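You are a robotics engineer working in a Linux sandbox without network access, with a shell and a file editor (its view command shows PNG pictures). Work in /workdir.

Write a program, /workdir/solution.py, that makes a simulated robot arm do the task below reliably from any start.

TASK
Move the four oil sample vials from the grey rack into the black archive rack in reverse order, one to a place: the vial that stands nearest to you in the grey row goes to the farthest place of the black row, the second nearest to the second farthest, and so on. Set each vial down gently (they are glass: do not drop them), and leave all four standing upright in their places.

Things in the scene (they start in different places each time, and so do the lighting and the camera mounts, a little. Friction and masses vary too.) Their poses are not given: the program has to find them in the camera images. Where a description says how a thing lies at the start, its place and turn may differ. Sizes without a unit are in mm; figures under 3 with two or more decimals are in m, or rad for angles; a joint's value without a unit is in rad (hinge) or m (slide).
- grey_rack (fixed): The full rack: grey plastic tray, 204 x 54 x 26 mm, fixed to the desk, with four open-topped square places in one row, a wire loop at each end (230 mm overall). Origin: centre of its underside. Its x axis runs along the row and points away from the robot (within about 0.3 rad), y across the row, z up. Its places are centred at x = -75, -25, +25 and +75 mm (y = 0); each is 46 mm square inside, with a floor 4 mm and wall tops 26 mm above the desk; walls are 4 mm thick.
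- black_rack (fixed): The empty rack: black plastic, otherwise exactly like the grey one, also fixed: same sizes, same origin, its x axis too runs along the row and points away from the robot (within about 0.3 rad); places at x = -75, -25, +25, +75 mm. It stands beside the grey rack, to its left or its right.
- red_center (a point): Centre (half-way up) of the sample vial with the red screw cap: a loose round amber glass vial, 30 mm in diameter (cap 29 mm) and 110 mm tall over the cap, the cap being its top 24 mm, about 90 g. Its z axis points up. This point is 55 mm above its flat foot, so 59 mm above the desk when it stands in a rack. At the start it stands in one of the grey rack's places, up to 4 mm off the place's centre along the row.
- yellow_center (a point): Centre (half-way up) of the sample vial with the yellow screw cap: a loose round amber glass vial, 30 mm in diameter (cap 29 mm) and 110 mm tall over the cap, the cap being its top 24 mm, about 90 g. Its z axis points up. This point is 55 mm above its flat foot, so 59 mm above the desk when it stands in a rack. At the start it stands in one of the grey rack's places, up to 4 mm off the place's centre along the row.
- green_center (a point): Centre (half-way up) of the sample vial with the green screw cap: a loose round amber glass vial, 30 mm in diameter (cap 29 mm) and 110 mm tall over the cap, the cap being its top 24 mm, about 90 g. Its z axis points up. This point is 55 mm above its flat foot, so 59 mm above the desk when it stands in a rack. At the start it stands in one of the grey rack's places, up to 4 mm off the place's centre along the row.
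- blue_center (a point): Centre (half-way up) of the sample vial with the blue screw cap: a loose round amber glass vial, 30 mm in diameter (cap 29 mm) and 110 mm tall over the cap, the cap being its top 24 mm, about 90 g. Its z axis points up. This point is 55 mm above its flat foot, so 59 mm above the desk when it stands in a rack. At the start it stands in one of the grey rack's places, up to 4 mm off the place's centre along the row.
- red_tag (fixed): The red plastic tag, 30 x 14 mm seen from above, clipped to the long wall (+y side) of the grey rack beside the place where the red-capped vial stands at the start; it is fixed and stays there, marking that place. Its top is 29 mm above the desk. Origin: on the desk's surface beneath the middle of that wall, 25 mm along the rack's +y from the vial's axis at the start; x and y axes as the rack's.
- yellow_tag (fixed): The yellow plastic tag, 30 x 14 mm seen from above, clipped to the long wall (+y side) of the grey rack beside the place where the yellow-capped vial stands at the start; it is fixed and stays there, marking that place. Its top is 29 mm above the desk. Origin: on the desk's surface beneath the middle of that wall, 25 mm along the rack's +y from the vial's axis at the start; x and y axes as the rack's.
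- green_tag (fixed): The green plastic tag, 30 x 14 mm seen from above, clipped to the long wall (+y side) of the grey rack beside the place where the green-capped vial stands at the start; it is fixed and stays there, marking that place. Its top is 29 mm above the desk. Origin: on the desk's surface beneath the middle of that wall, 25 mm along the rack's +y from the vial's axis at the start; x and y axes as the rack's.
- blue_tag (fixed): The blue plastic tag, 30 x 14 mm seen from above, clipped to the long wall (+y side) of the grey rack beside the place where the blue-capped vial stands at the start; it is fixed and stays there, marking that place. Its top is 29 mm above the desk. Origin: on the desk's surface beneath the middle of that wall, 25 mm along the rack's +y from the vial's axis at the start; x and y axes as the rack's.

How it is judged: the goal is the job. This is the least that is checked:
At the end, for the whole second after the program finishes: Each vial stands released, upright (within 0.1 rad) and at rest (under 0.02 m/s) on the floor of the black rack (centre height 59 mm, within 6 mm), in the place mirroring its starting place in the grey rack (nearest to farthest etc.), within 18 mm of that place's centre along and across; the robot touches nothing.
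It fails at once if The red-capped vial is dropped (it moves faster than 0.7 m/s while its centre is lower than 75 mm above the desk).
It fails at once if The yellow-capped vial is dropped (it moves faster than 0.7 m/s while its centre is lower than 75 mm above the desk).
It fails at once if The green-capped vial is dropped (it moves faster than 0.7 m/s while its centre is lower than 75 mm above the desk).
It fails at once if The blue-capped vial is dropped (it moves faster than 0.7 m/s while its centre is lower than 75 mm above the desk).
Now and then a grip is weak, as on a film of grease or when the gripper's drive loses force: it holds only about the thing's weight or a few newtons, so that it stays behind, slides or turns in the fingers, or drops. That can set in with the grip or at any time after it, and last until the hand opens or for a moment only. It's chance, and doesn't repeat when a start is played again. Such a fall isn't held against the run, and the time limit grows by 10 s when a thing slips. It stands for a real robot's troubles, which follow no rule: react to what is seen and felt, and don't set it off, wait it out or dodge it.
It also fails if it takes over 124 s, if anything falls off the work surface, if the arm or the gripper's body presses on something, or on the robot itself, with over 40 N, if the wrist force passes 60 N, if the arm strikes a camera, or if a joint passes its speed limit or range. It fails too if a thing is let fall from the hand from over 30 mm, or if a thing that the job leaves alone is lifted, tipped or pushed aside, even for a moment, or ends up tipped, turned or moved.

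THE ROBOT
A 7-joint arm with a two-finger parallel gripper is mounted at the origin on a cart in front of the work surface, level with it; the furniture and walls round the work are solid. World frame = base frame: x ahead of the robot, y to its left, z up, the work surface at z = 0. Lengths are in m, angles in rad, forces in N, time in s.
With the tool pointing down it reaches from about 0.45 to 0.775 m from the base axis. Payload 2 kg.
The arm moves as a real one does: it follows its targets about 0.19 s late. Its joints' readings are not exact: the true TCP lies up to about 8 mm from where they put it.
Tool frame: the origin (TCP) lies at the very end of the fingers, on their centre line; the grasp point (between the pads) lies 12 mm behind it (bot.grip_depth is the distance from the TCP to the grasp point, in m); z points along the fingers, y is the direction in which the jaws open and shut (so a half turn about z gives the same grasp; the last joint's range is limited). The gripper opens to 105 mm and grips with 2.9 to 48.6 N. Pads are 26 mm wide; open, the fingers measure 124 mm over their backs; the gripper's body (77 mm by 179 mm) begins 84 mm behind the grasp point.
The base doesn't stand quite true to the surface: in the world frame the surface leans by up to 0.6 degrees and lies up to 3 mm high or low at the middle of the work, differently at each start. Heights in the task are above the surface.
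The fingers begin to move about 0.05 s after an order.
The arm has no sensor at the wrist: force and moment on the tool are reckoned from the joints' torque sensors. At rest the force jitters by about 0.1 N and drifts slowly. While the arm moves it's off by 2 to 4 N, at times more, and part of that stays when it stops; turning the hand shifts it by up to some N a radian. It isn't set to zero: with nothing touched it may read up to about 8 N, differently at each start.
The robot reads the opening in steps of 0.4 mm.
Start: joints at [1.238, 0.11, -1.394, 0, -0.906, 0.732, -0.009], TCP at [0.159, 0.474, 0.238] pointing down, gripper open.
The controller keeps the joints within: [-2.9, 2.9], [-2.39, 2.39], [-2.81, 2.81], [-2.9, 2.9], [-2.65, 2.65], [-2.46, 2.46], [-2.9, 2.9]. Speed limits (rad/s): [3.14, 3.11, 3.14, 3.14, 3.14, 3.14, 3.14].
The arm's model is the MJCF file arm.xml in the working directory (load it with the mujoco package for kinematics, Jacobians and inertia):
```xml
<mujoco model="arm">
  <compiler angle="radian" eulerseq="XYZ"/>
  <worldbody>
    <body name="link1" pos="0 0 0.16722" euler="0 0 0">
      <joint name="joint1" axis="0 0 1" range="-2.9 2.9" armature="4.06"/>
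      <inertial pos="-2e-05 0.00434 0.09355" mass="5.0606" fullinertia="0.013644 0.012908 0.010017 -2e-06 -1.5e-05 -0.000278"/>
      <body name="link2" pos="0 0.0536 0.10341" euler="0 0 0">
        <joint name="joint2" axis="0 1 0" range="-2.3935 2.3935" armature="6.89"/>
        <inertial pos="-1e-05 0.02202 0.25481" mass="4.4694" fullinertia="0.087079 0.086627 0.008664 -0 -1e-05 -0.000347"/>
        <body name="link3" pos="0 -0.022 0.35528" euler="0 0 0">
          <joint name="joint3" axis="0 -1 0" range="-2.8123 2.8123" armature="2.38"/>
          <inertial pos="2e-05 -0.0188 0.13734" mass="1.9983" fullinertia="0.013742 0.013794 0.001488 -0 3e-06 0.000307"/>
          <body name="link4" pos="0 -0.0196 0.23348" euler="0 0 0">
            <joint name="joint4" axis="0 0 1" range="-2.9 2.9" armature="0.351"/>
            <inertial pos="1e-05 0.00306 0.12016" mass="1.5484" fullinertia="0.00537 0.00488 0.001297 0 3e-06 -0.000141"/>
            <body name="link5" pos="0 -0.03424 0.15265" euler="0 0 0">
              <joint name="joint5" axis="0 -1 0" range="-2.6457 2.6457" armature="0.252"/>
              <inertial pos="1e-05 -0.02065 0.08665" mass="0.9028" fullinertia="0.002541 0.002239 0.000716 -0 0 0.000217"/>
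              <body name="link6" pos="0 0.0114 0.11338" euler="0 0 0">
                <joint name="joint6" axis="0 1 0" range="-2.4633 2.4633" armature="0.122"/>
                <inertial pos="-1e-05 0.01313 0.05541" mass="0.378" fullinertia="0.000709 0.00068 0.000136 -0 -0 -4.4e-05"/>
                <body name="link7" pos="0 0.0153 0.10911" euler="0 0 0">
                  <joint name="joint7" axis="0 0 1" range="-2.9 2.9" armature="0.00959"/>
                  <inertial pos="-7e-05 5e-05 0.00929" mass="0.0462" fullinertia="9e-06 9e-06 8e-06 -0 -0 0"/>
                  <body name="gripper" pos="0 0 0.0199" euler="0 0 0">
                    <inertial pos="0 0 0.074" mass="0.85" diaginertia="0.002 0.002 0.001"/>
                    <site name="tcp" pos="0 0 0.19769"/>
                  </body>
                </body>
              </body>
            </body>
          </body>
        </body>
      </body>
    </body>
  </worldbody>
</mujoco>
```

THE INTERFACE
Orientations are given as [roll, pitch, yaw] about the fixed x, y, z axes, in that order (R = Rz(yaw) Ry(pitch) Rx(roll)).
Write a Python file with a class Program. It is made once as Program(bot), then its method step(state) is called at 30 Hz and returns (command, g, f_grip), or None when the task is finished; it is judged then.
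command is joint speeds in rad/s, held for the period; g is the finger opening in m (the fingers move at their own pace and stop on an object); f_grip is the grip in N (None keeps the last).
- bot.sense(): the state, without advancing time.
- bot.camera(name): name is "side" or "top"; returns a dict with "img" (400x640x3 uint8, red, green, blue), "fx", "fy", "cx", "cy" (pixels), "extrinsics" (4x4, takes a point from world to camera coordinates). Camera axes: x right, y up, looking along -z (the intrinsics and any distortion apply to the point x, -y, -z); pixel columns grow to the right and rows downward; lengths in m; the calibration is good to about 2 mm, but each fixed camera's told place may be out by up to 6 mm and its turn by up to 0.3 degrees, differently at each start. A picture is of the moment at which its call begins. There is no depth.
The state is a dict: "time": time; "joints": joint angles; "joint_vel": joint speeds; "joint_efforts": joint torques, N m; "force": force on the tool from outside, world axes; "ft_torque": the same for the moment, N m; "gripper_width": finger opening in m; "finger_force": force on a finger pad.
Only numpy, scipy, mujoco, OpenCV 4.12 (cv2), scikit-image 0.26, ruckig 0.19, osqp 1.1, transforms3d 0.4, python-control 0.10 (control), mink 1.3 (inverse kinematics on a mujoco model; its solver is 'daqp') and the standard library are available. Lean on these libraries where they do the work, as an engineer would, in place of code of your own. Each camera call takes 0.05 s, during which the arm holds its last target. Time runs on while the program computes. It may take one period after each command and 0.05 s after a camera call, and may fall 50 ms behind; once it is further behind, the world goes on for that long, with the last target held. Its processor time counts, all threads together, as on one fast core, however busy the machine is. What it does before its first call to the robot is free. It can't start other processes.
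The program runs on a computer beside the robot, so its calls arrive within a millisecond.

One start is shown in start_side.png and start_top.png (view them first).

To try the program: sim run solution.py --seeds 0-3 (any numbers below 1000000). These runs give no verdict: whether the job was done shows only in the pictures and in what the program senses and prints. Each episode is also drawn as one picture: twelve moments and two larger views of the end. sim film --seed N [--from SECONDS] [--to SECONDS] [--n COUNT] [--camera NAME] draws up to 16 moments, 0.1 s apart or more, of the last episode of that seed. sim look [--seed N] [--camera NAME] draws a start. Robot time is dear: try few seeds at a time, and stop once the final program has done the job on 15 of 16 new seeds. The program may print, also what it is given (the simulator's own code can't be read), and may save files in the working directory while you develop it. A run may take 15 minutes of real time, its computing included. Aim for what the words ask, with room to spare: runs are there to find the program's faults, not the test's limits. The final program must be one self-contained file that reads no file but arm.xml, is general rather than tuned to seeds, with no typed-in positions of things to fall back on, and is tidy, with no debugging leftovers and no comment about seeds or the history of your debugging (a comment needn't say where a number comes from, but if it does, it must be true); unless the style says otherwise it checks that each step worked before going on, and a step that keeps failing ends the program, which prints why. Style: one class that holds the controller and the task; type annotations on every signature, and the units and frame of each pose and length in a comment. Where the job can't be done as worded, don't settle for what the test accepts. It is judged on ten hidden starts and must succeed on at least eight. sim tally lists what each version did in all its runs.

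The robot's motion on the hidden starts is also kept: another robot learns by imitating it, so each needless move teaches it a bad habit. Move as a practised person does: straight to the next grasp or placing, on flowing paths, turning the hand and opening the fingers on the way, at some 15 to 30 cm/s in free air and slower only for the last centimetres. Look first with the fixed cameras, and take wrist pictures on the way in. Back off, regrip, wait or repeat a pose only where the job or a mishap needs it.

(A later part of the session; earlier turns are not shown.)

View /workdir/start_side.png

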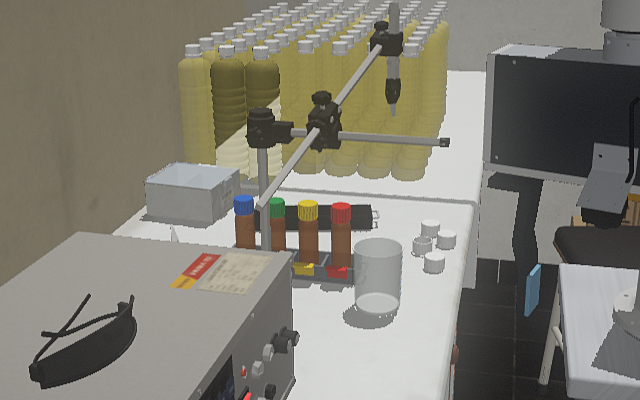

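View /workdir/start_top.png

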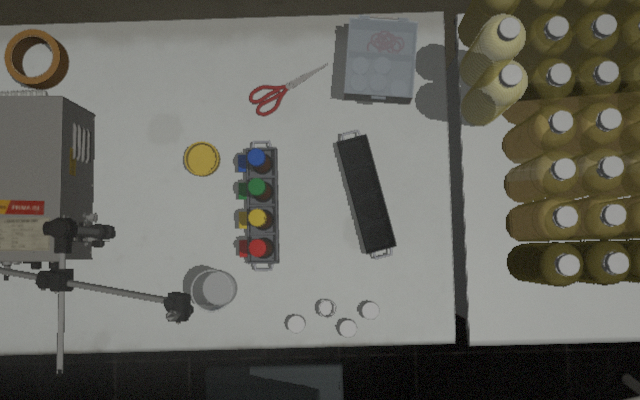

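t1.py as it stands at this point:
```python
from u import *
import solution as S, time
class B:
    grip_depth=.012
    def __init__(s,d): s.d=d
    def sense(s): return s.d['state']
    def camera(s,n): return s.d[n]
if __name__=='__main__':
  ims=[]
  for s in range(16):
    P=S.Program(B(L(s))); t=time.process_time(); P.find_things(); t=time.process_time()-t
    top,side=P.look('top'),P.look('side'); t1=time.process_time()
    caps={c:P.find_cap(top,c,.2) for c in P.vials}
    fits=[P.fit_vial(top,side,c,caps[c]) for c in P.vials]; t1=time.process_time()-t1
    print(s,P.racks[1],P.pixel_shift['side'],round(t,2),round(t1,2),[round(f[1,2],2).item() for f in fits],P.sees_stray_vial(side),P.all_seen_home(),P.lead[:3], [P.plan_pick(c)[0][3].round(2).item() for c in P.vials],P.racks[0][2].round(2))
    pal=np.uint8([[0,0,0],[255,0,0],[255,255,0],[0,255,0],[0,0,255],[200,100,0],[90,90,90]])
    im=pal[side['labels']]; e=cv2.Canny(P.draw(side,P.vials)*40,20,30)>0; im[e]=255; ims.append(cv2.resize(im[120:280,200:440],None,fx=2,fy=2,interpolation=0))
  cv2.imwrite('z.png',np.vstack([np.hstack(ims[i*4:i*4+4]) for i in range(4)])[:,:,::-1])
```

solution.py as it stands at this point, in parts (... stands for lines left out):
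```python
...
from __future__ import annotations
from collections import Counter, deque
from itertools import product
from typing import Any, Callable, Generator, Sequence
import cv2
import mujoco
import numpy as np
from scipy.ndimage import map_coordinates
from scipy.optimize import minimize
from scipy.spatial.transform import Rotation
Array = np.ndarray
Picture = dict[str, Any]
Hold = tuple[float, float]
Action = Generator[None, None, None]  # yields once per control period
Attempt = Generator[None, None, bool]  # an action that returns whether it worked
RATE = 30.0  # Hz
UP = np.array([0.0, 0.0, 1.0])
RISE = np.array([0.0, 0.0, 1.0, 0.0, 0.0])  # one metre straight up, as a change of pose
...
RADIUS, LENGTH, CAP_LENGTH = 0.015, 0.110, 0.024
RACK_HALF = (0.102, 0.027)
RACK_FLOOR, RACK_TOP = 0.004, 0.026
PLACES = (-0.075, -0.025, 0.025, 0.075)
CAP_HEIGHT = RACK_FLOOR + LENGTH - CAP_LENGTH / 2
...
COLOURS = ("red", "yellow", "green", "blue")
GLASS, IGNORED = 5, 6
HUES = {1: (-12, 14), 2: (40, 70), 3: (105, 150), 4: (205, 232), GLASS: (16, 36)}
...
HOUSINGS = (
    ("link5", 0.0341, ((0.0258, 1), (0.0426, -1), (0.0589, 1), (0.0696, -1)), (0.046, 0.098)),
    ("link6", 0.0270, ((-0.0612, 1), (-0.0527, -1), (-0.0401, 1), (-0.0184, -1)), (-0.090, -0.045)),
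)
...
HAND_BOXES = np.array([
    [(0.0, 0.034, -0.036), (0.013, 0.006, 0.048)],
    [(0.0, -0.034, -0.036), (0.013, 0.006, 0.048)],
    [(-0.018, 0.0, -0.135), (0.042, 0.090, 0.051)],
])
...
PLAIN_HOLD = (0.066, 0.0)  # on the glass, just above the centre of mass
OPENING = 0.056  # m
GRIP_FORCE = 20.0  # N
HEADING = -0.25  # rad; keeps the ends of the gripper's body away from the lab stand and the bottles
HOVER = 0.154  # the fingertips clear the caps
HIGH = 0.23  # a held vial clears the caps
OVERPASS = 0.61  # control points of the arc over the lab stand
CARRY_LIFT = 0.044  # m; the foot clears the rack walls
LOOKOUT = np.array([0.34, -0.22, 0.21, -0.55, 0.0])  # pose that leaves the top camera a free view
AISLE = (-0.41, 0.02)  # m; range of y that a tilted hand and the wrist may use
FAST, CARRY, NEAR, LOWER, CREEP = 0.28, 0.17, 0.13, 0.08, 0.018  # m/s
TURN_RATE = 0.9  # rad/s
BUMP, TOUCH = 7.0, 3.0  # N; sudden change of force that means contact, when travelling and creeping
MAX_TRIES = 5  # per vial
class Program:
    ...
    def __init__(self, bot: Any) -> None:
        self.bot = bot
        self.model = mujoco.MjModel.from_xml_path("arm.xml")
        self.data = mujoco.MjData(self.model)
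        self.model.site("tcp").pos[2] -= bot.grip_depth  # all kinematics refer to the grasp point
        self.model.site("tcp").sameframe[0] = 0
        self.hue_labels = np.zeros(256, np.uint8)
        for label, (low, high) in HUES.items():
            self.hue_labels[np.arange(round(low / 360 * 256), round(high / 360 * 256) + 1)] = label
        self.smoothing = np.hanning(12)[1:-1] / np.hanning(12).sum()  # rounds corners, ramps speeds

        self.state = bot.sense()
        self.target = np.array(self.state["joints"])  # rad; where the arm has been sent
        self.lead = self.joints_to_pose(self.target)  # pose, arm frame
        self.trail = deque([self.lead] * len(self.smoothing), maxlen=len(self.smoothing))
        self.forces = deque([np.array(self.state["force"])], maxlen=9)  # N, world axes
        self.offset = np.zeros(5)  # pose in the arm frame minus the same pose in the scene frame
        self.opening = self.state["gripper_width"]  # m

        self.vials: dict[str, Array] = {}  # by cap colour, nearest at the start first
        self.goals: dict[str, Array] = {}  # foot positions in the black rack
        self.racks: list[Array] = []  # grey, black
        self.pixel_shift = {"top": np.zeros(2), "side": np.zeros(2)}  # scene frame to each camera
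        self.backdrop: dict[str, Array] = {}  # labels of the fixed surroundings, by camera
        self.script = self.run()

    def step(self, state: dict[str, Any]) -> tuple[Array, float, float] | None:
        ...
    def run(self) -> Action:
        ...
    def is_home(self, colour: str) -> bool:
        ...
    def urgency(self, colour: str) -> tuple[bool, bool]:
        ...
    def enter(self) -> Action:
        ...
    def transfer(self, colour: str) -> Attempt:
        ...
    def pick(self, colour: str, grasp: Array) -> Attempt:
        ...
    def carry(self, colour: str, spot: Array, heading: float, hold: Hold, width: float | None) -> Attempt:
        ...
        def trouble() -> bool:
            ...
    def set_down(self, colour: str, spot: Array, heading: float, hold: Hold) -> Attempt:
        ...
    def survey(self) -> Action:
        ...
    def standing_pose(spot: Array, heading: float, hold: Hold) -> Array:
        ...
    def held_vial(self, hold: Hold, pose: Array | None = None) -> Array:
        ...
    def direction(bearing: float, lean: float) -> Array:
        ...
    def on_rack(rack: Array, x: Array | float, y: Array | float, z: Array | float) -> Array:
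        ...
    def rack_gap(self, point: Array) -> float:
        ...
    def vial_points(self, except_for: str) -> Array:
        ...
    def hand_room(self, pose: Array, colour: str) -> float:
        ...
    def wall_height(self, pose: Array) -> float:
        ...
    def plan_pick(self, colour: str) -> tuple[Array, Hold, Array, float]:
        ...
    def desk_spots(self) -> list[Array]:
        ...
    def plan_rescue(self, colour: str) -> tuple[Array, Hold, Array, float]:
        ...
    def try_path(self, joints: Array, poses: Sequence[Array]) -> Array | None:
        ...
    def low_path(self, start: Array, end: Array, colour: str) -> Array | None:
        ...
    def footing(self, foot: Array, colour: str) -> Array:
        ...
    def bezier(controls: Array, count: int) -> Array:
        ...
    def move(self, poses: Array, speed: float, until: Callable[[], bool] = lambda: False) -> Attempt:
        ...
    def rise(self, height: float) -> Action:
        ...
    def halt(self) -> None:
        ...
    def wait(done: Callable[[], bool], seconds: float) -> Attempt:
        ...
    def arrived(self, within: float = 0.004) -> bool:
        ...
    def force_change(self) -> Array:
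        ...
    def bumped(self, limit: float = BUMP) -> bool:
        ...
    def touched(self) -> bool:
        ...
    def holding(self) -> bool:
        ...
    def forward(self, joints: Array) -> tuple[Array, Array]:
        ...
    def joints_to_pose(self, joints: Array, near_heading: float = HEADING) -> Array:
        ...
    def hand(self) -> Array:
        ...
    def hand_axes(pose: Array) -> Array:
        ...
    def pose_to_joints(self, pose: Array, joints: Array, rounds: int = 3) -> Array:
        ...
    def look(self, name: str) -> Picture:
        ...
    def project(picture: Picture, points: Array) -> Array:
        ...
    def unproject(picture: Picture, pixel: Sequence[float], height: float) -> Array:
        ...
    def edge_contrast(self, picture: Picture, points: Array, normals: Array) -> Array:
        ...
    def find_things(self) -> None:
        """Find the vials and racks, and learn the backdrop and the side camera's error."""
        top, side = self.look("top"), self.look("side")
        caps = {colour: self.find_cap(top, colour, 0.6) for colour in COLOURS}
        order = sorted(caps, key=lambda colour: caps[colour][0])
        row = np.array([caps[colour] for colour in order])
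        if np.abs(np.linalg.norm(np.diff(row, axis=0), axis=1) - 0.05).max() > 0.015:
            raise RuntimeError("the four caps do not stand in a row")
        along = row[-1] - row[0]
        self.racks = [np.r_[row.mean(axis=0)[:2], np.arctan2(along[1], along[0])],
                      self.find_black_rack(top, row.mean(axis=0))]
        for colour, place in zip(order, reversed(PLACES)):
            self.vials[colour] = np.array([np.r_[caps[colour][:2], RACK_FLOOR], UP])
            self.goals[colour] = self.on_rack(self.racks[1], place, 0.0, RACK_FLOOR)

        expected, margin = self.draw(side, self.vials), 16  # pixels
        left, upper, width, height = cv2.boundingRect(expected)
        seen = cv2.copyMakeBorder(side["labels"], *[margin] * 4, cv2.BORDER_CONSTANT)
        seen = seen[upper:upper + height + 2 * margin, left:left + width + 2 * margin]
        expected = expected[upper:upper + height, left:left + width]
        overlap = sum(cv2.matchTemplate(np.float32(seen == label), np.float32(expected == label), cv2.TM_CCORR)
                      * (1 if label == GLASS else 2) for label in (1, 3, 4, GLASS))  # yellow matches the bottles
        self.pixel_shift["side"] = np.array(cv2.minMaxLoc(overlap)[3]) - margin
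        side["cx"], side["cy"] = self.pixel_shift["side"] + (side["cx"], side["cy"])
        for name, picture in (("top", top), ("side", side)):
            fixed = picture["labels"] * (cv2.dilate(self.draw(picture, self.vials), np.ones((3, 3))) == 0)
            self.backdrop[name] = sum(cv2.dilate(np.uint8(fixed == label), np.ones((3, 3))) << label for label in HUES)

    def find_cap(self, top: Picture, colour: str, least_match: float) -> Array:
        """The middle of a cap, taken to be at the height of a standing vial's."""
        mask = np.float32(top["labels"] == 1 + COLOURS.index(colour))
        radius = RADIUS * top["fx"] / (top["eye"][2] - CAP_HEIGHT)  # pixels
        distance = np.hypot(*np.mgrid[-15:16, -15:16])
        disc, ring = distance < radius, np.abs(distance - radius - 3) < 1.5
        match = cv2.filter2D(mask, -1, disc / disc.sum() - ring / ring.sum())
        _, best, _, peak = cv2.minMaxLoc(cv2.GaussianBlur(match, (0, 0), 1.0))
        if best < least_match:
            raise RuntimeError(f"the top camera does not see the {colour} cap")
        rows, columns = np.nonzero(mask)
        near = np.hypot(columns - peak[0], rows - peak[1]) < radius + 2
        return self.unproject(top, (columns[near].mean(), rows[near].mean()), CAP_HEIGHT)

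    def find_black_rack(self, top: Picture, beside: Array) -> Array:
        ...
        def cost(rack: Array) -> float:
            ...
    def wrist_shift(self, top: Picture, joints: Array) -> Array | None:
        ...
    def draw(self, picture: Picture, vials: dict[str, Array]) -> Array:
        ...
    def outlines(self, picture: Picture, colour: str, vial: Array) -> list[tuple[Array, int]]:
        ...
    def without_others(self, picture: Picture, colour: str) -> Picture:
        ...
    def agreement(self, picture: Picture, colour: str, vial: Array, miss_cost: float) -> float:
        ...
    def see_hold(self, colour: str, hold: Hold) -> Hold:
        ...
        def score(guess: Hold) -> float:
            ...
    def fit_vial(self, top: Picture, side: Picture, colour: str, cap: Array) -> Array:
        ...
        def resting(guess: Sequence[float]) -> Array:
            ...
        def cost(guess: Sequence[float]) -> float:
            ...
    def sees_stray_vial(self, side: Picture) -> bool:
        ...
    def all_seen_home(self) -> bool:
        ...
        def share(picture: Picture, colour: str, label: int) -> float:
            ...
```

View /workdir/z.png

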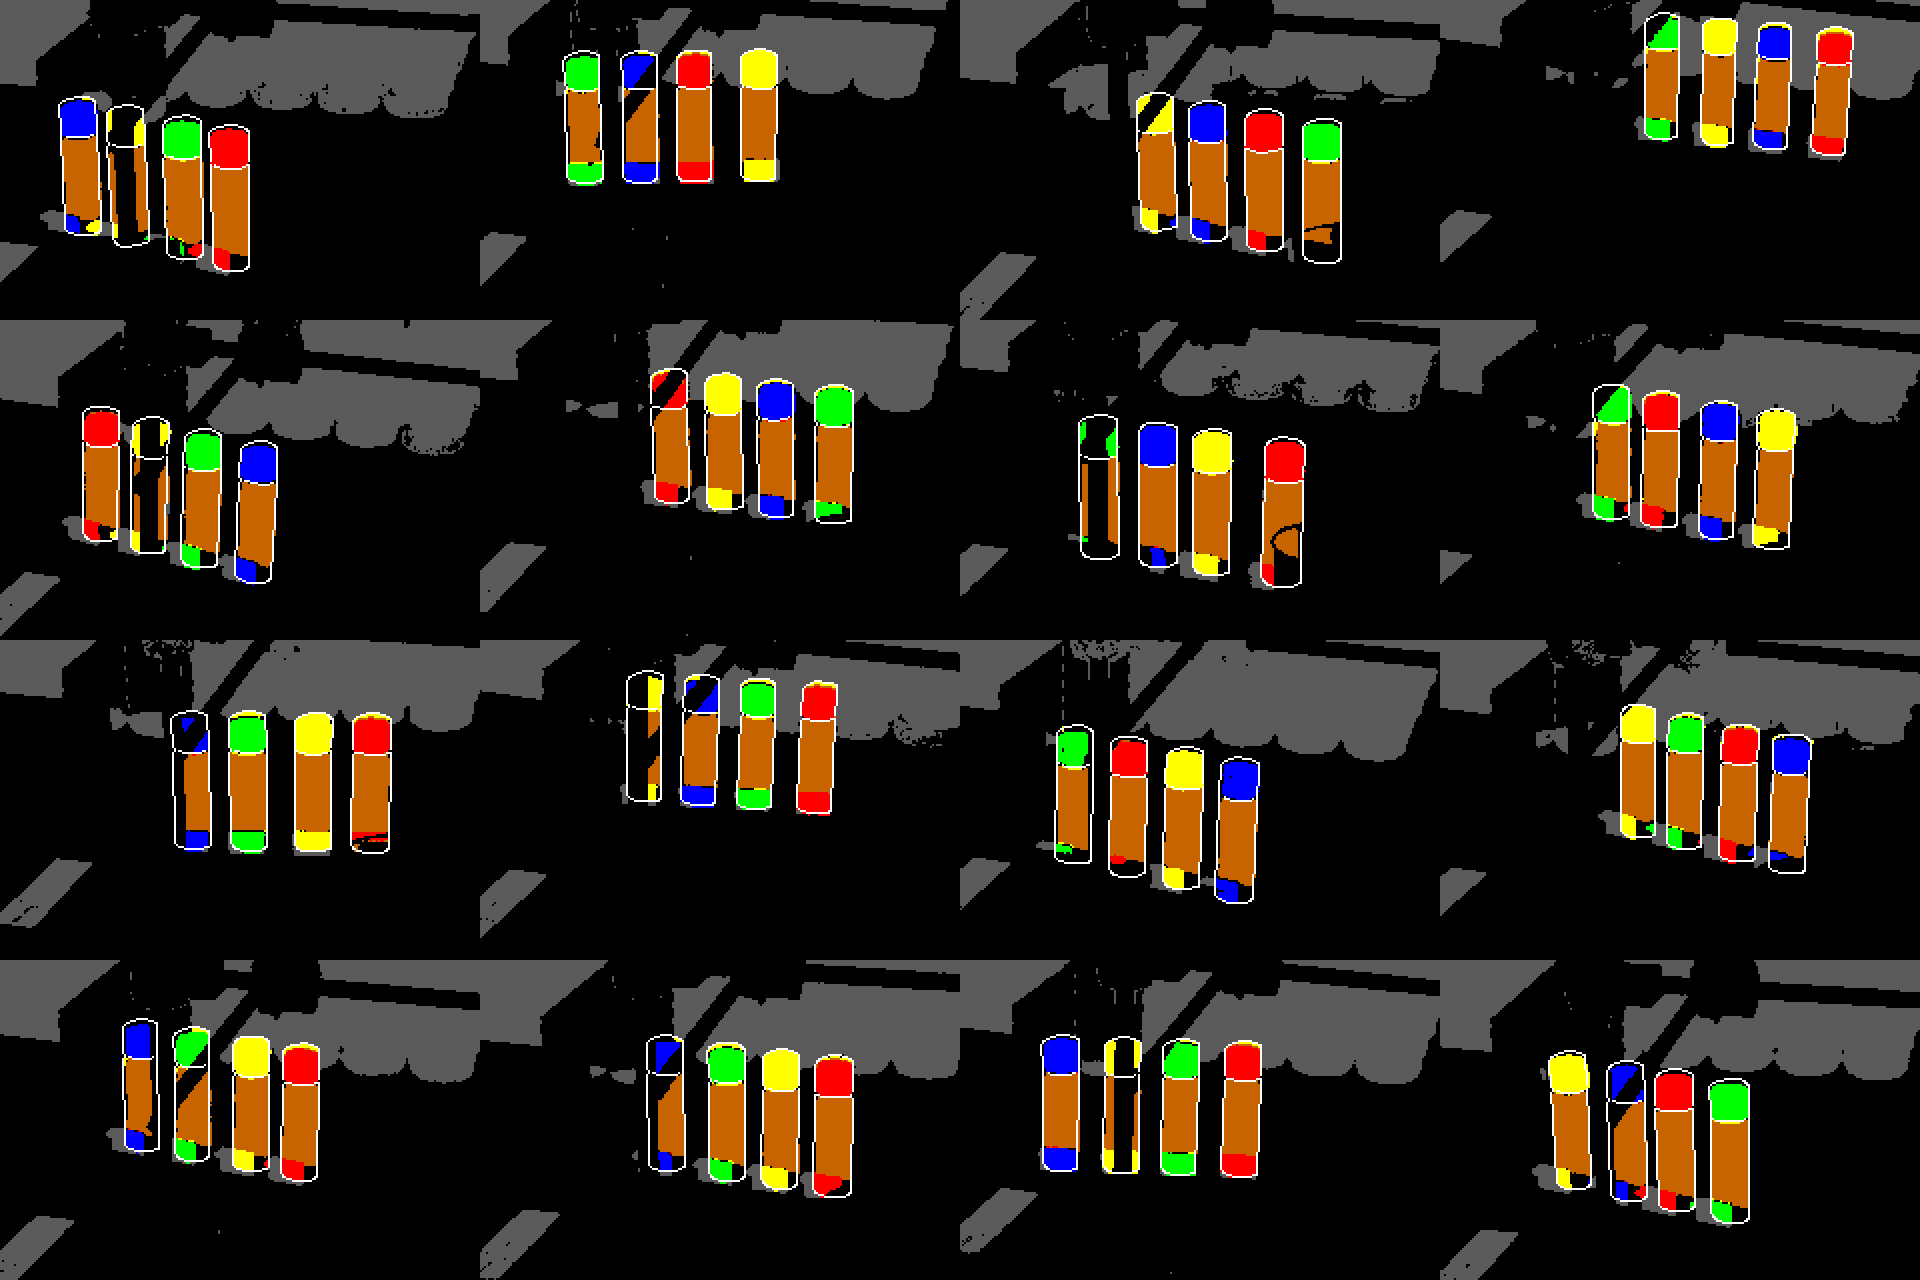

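```bash
cd /workdir; python - <<'E'
s=open('solution.py').read()
a=s.index('            fixed = picture["labels"] *'); b=s.index('    def find_cap')
s=s[:a]+'''            drawn = self.draw(picture, self.vials)
            self.backdrop[name] = np.zeros_like(drawn)
            for label in HUES:
                fixed = (picture["labels"] == label) & (cv2.dilate(np.uint8(drawn == label), np.ones((7, 7))) == 0)
                self.backdrop[name] |= cv2.dilate(np.uint8(fixed), np.ones((3, 3))) << label

'''+s[b:]
s=s.replace("self.vials), 16  # pixels","self.vials), 20  # pixels").replace("# labels of the fixed surroundings, by camera","# by camera; bit n: the surroundings have label n")
open('solution.py','w').write(s)
E
cat > t2.py <<'E'
from t1 import *
rng=np.random.default_rng(0); ok=0;n=0
for s in range(16):
  P=S.Program(B(L(s))); P.find_things(); V=dict(P.vials); cs=list(V)
  q=P.target
  for p in np.linspace(P.lead,S.LOOKOUT,30): q=P.pose_to_joints(p,q,6)
  P.target=q; P.lead=S.LOOKOUT.copy()
  for k in range(4):
    P.vials={c:(np.array([P.goals[c],S.UP]) if i<k else V[c]) for i,c in enumerate(cs)}; c=cs[k]
    for _ in range(200):
      mid=V[c][0]+rng.uniform(0,1)*(P.goals[c]-V[c][0])+np.r_[rng.normal(0,.03,2),0]; b=rng.uniform(-np.pi,np.pi); ax=P.direction(b,np.pi/2)
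      pts=mid+np.linspace(-.055,.055,8)[:,None]*ax; gap=min(P.rack_gap(p) for p in pts)
      if gap>.015: mid[2]=.015
      elif P.rack_gap(mid)<0: mid[2]=.041
      else: continue
      pts[:,2]=mid[2]
      if np.linalg.norm(P.vial_points(c)[:,None]-pts,axis=2).min()>.031: break
    P.vials[c]=np.array([mid-.055*ax,ax]); t=time.process_time(); n+=1
    try: g,h,sp,hd=P.plan_pick(c); ok+=1; r=(g.round(2),np.round(h,2),sp.round(2),round(hd,2))
    except RuntimeError: r='FAIL'
    print(s,k,mid.round(3),round(b,2),*([r] if r=='FAIL' else r),'%.1fs'%(time.process_time()-t))
print(ok,n)
E
OMP_NUM_THREADS=1 python t2.py
```

```text
0 0 [ 0.558 -0.193  0.015] -3.12 [ 0.52 -0.19  0.02  0.02 -0.77] [ 0.09 -0.8 ] [ 0.67 -0.31  0.  ] 2.31 0.1s
0 1 [ 0.595 -0.267  0.041] -2.04 FAIL 1.0s
0 2 [ 0.624 -0.132  0.041] -1.19 FAIL 0.0s
0 3 [ 0.688 -0.134  0.041] -1.64 [ 0.69 -0.12  0.04 -1.64  0.27] [0.04 1.3 ] [ 0.5  -0.15  0.  ] 0.5 0.6s
1 0 [ 0.543 -0.151  0.015] 2.78 FAIL 0.0s
1 1 [ 0.562 -0.114  0.041] 3.11 [ 0.53 -0.11  0.04 -0.03 -0.52] [ 0.09 -1.05] [ 0.56 -0.16  0.  ] -2.61 0.1s
1 2 [ 0.587 -0.157  0.015] -3.04 FAIL 0.0s
1 3 [ 0.633 -0.231  0.041] 2.19 FAIL 1.0s
2 0 [ 0.571 -0.33   0.041] -1.45 FAIL 0.5s
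2 1 [ 0.547 -0.304  0.041] -1.92 FAIL 0.2s
2 2 [ 0.51  -0.238  0.015] 3.01 FAIL 0.0s
2 3 [ 0.544 -0.23   0.015] 2.91 FAIL 0.0s
3 0 [ 0.442 -0.299  0.041] -2.75 FAIL 1.3s
3 1 [ 0.539 -0.238  0.015] 2.61 [ 0.51 -0.22  0.02 -0.53 -0.52] [ 0.09 -1.05] [ 0.54 -0.07  0.  ] -2.48 0.2s
3 2 [ 0.526 -0.314  0.041] 2.32 [ 0.51 -0.3   0.04 -0.82 -0.77] [ 0.08 -0.8 ] [ 0.6  -0.24  0.  ] -3.13 0.1s
3 3 [ 0.594 -0.219  0.015] 0.05 FAIL 0.1s
4 0 [ 0.589 -0.248  0.041] -1.9 FAIL 0.5s
4 1 [ 0.568 -0.333  0.015] 1.97 [ 0.55 -0.3   0.02  1.97  0.52] [0.09 1.05] [ 0.61 -0.09  0.  ] 0.26 0.1s
4 2 [ 0.527 -0.21   0.041] 2.37 [ 0.5  -0.19  0.04 -0.77 -0.27] [ 0.09 -1.3 ] [ 0.61 -0.09  0.  ] -2.48 0.3s
4 3 [ 0.622 -0.149  0.041] 1.88 FAIL 0.6s
5 0 [ 0.61  -0.111  0.041] 3.12 FAIL 0.3s
5 1 [ 0.486 -0.192  0.041] 1.82 FAIL 0.4s
5 2 [ 0.523 -0.175  0.041] 1.56 FAIL 0.5s
5 3 [ 0.465 -0.053  0.041] 2.02 FAIL 0.8s
6 0 [ 0.594 -0.24   0.041] 2.59 [ 0.6  -0.24  0.04 -0.55 -0.77] [ 0.04 -0.8 ] [ 0.52 -0.14  0.  ] -3.01 0.1s
6 1 [ 0.539 -0.24   0.041] -2.6 [ 0.53 -0.24  0.04 -2.6   0.27] [0.06 1.3 ] [ 0.6  -0.15  0.  ] 0.56 0.9s
6 2 [ 0.523 -0.152  0.015] 2.75 FAIL 0.2s
6 3 [ 0.543 -0.059  0.041] -1.91 [ 0.54 -0.08  0.04 -1.91  0.52] [0.08 1.05] [ 0.54 -0.3   0.  ] -0.11 0.2s
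7 0 [ 0.657 -0.065  0.041] 2.14 FAIL 0.8s
7 1 [ 0.603 -0.082  0.041] -0.82 FAIL 0.0s
7 2 [ 0.557 -0.194  0.041] 0.67 FAIL 0.2s
7 3 [ 0.622 -0.195  0.041] 1.98 FAIL 0.8s
8 0 [ 0.491 -0.283  0.041] 0.48 [ 0.52 -0.27  0.04 -2.66 -0.27] [ 0.09 -1.3 ] [ 0.43 -0.1   0.  ] -2.58 0.4s
8 1 [ 0.498 -0.209  0.015] -3.06 [ 0.46 -0.21  0.02 -3.06  0.52] [0.09 1.05] [ 0.56 -0.23  0.  ] 0.01 0.3s
8 2 [ 0.536 -0.174  0.041] -1.1 [ 0.54 -0.19  0.04 -1.1   0.27] [0.08 1.3 ] [ 0.6  -0.21  0.  ] 0.07 0.1s
8 3 [ 0.616 -0.16   0.041] 2.51 [ 0.61 -0.16  0.04  2.51  0.27] [0.06 1.3 ] [ 0.58 -0.08  0.  ] 0.66 1.2s
9 0 [ 0.612 -0.108  0.041] -1.44 [ 0.62 -0.14  0.04 -1.44  0.27] [0.09 1.3 ] [ 0.53 -0.18  0.  ] 0.48 0.1s
9 1 [ 0.597 -0.211  0.015] -3.0 FAIL 0.0s
9 2 [ 0.585 -0.252  0.041] -0.52 FAIL 0.3s
9 3 [ 0.526 -0.107  0.041] -1.15 FAIL 0.0s
10 0 [ 0.596 -0.247  0.041] 1.39 [ 0.6  -0.21  0.04 -1.75 -0.27] [ 0.09 -1.3 ] [ 0.43 -0.18  0.  ] -2.73 0.1s
10 1 [ 0.556 -0.25   0.041] 0.54 FAIL 0.2s
10 2 [ 0.555 -0.136  0.041] -1.99 FAIL 1.8s
10 3 [ 0.575 -0.144  0.041] -0.17 [ 0.61 -0.15  0.04 -0.17  0.52] [0.09 1.05] [ 0.5  -0.16  0.  ] 0.49 0.1s
11 0 [ 0.454 -0.21   0.041] -0.62 FAIL 0.0s
11 1 [ 0.461 -0.215  0.041] -1.61 [ 0.46 -0.2   0.04 -1.61  0.27] [0.04 1.3 ] [ 0.53 -0.14  0.  ] 0.54 0.7s
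11 2 [ 0.505 -0.284  0.041] -2.97 FAIL 2.7s
11 3 [ 0.483 -0.282  0.041] -1.72 FAIL 0.2s
12 0 [ 0.631 -0.121  0.015] -0.45 FAIL 0.0s
12 1 [ 0.528 -0.145  0.015] -0.21 FAIL 0.0s
12 2 [ 0.524 -0.005  0.041] -2.37 [ 0.5  -0.03  0.04 -2.37  0.77] [0.09 0.8 ] [ 0.67 -0.17  0.  ] -0.24 0.0s
12 3 [ 0.565 -0.213  0.041] -0.72 [ 0.59 -0.24  0.04 -0.72  0.02] [0.09 1.55] [ 0.57 -0.09  0.  ] 0.64 0.2s
13 0 [ 0.614 -0.093  0.041] 0.6 FAIL 0.9s
13 1 [ 0.567 -0.092  0.041] -2.13 FAIL 1.1s
13 2 [ 0.523 -0.176  0.041] 2.41 [ 0.51 -0.16  0.04  2.41  0.27] [0.08 1.3 ] [ 0.48 -0.11  0.  ] 0.57 0.9s
13 3 [ 0.591 -0.195  0.041] 1.59 [ 0.59 -0.2   0.04  1.59  0.27] [0.04 1.3 ] [ 0.55 -0.13  0.  ] 0.57 0.9s
14 0 [ 0.647 -0.088  0.015] -3.14 FAIL 0.0s
14 1 [ 0.575 -0.178  0.041] -1.96 [ 0.56 -0.21  0.04 -1.96  0.27] [0.09 1.3 ] [ 0.65 -0.1   0.  ] 0.25 0.2s
14 2 [ 0.591 -0.153  0.041] 1.7 FAIL 1.4s
14 3 [ 0.497 -0.06   0.041] -1.03 [ 0.52 -0.09  0.04 -1.03  0.77] [0.09 0.8 ] [ 0.69 -0.28  0.  ] -0.38 0.0s
15 0 [ 0.627 -0.312  0.041] 0.42 FAIL 1.1s
15 1 [ 0.5   -0.124  0.041] 2.14 FAIL 1.0s
15 2 [ 0.578 -0.15   0.041] 1.3 [ 0.59 -0.12  0.04  1.3   0.02] [0.09 1.55] [ 0.59 -0.09  0.  ] 0.66 0.2s
15 3 [ 0.607 -0.181  0.041] 1.52 [ 0.61 -0.15  0.04  1.52  0.02] [0.09 1.55] [ 0.59 -0.09  0.  ] 0.66 0.2s
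26 64
```

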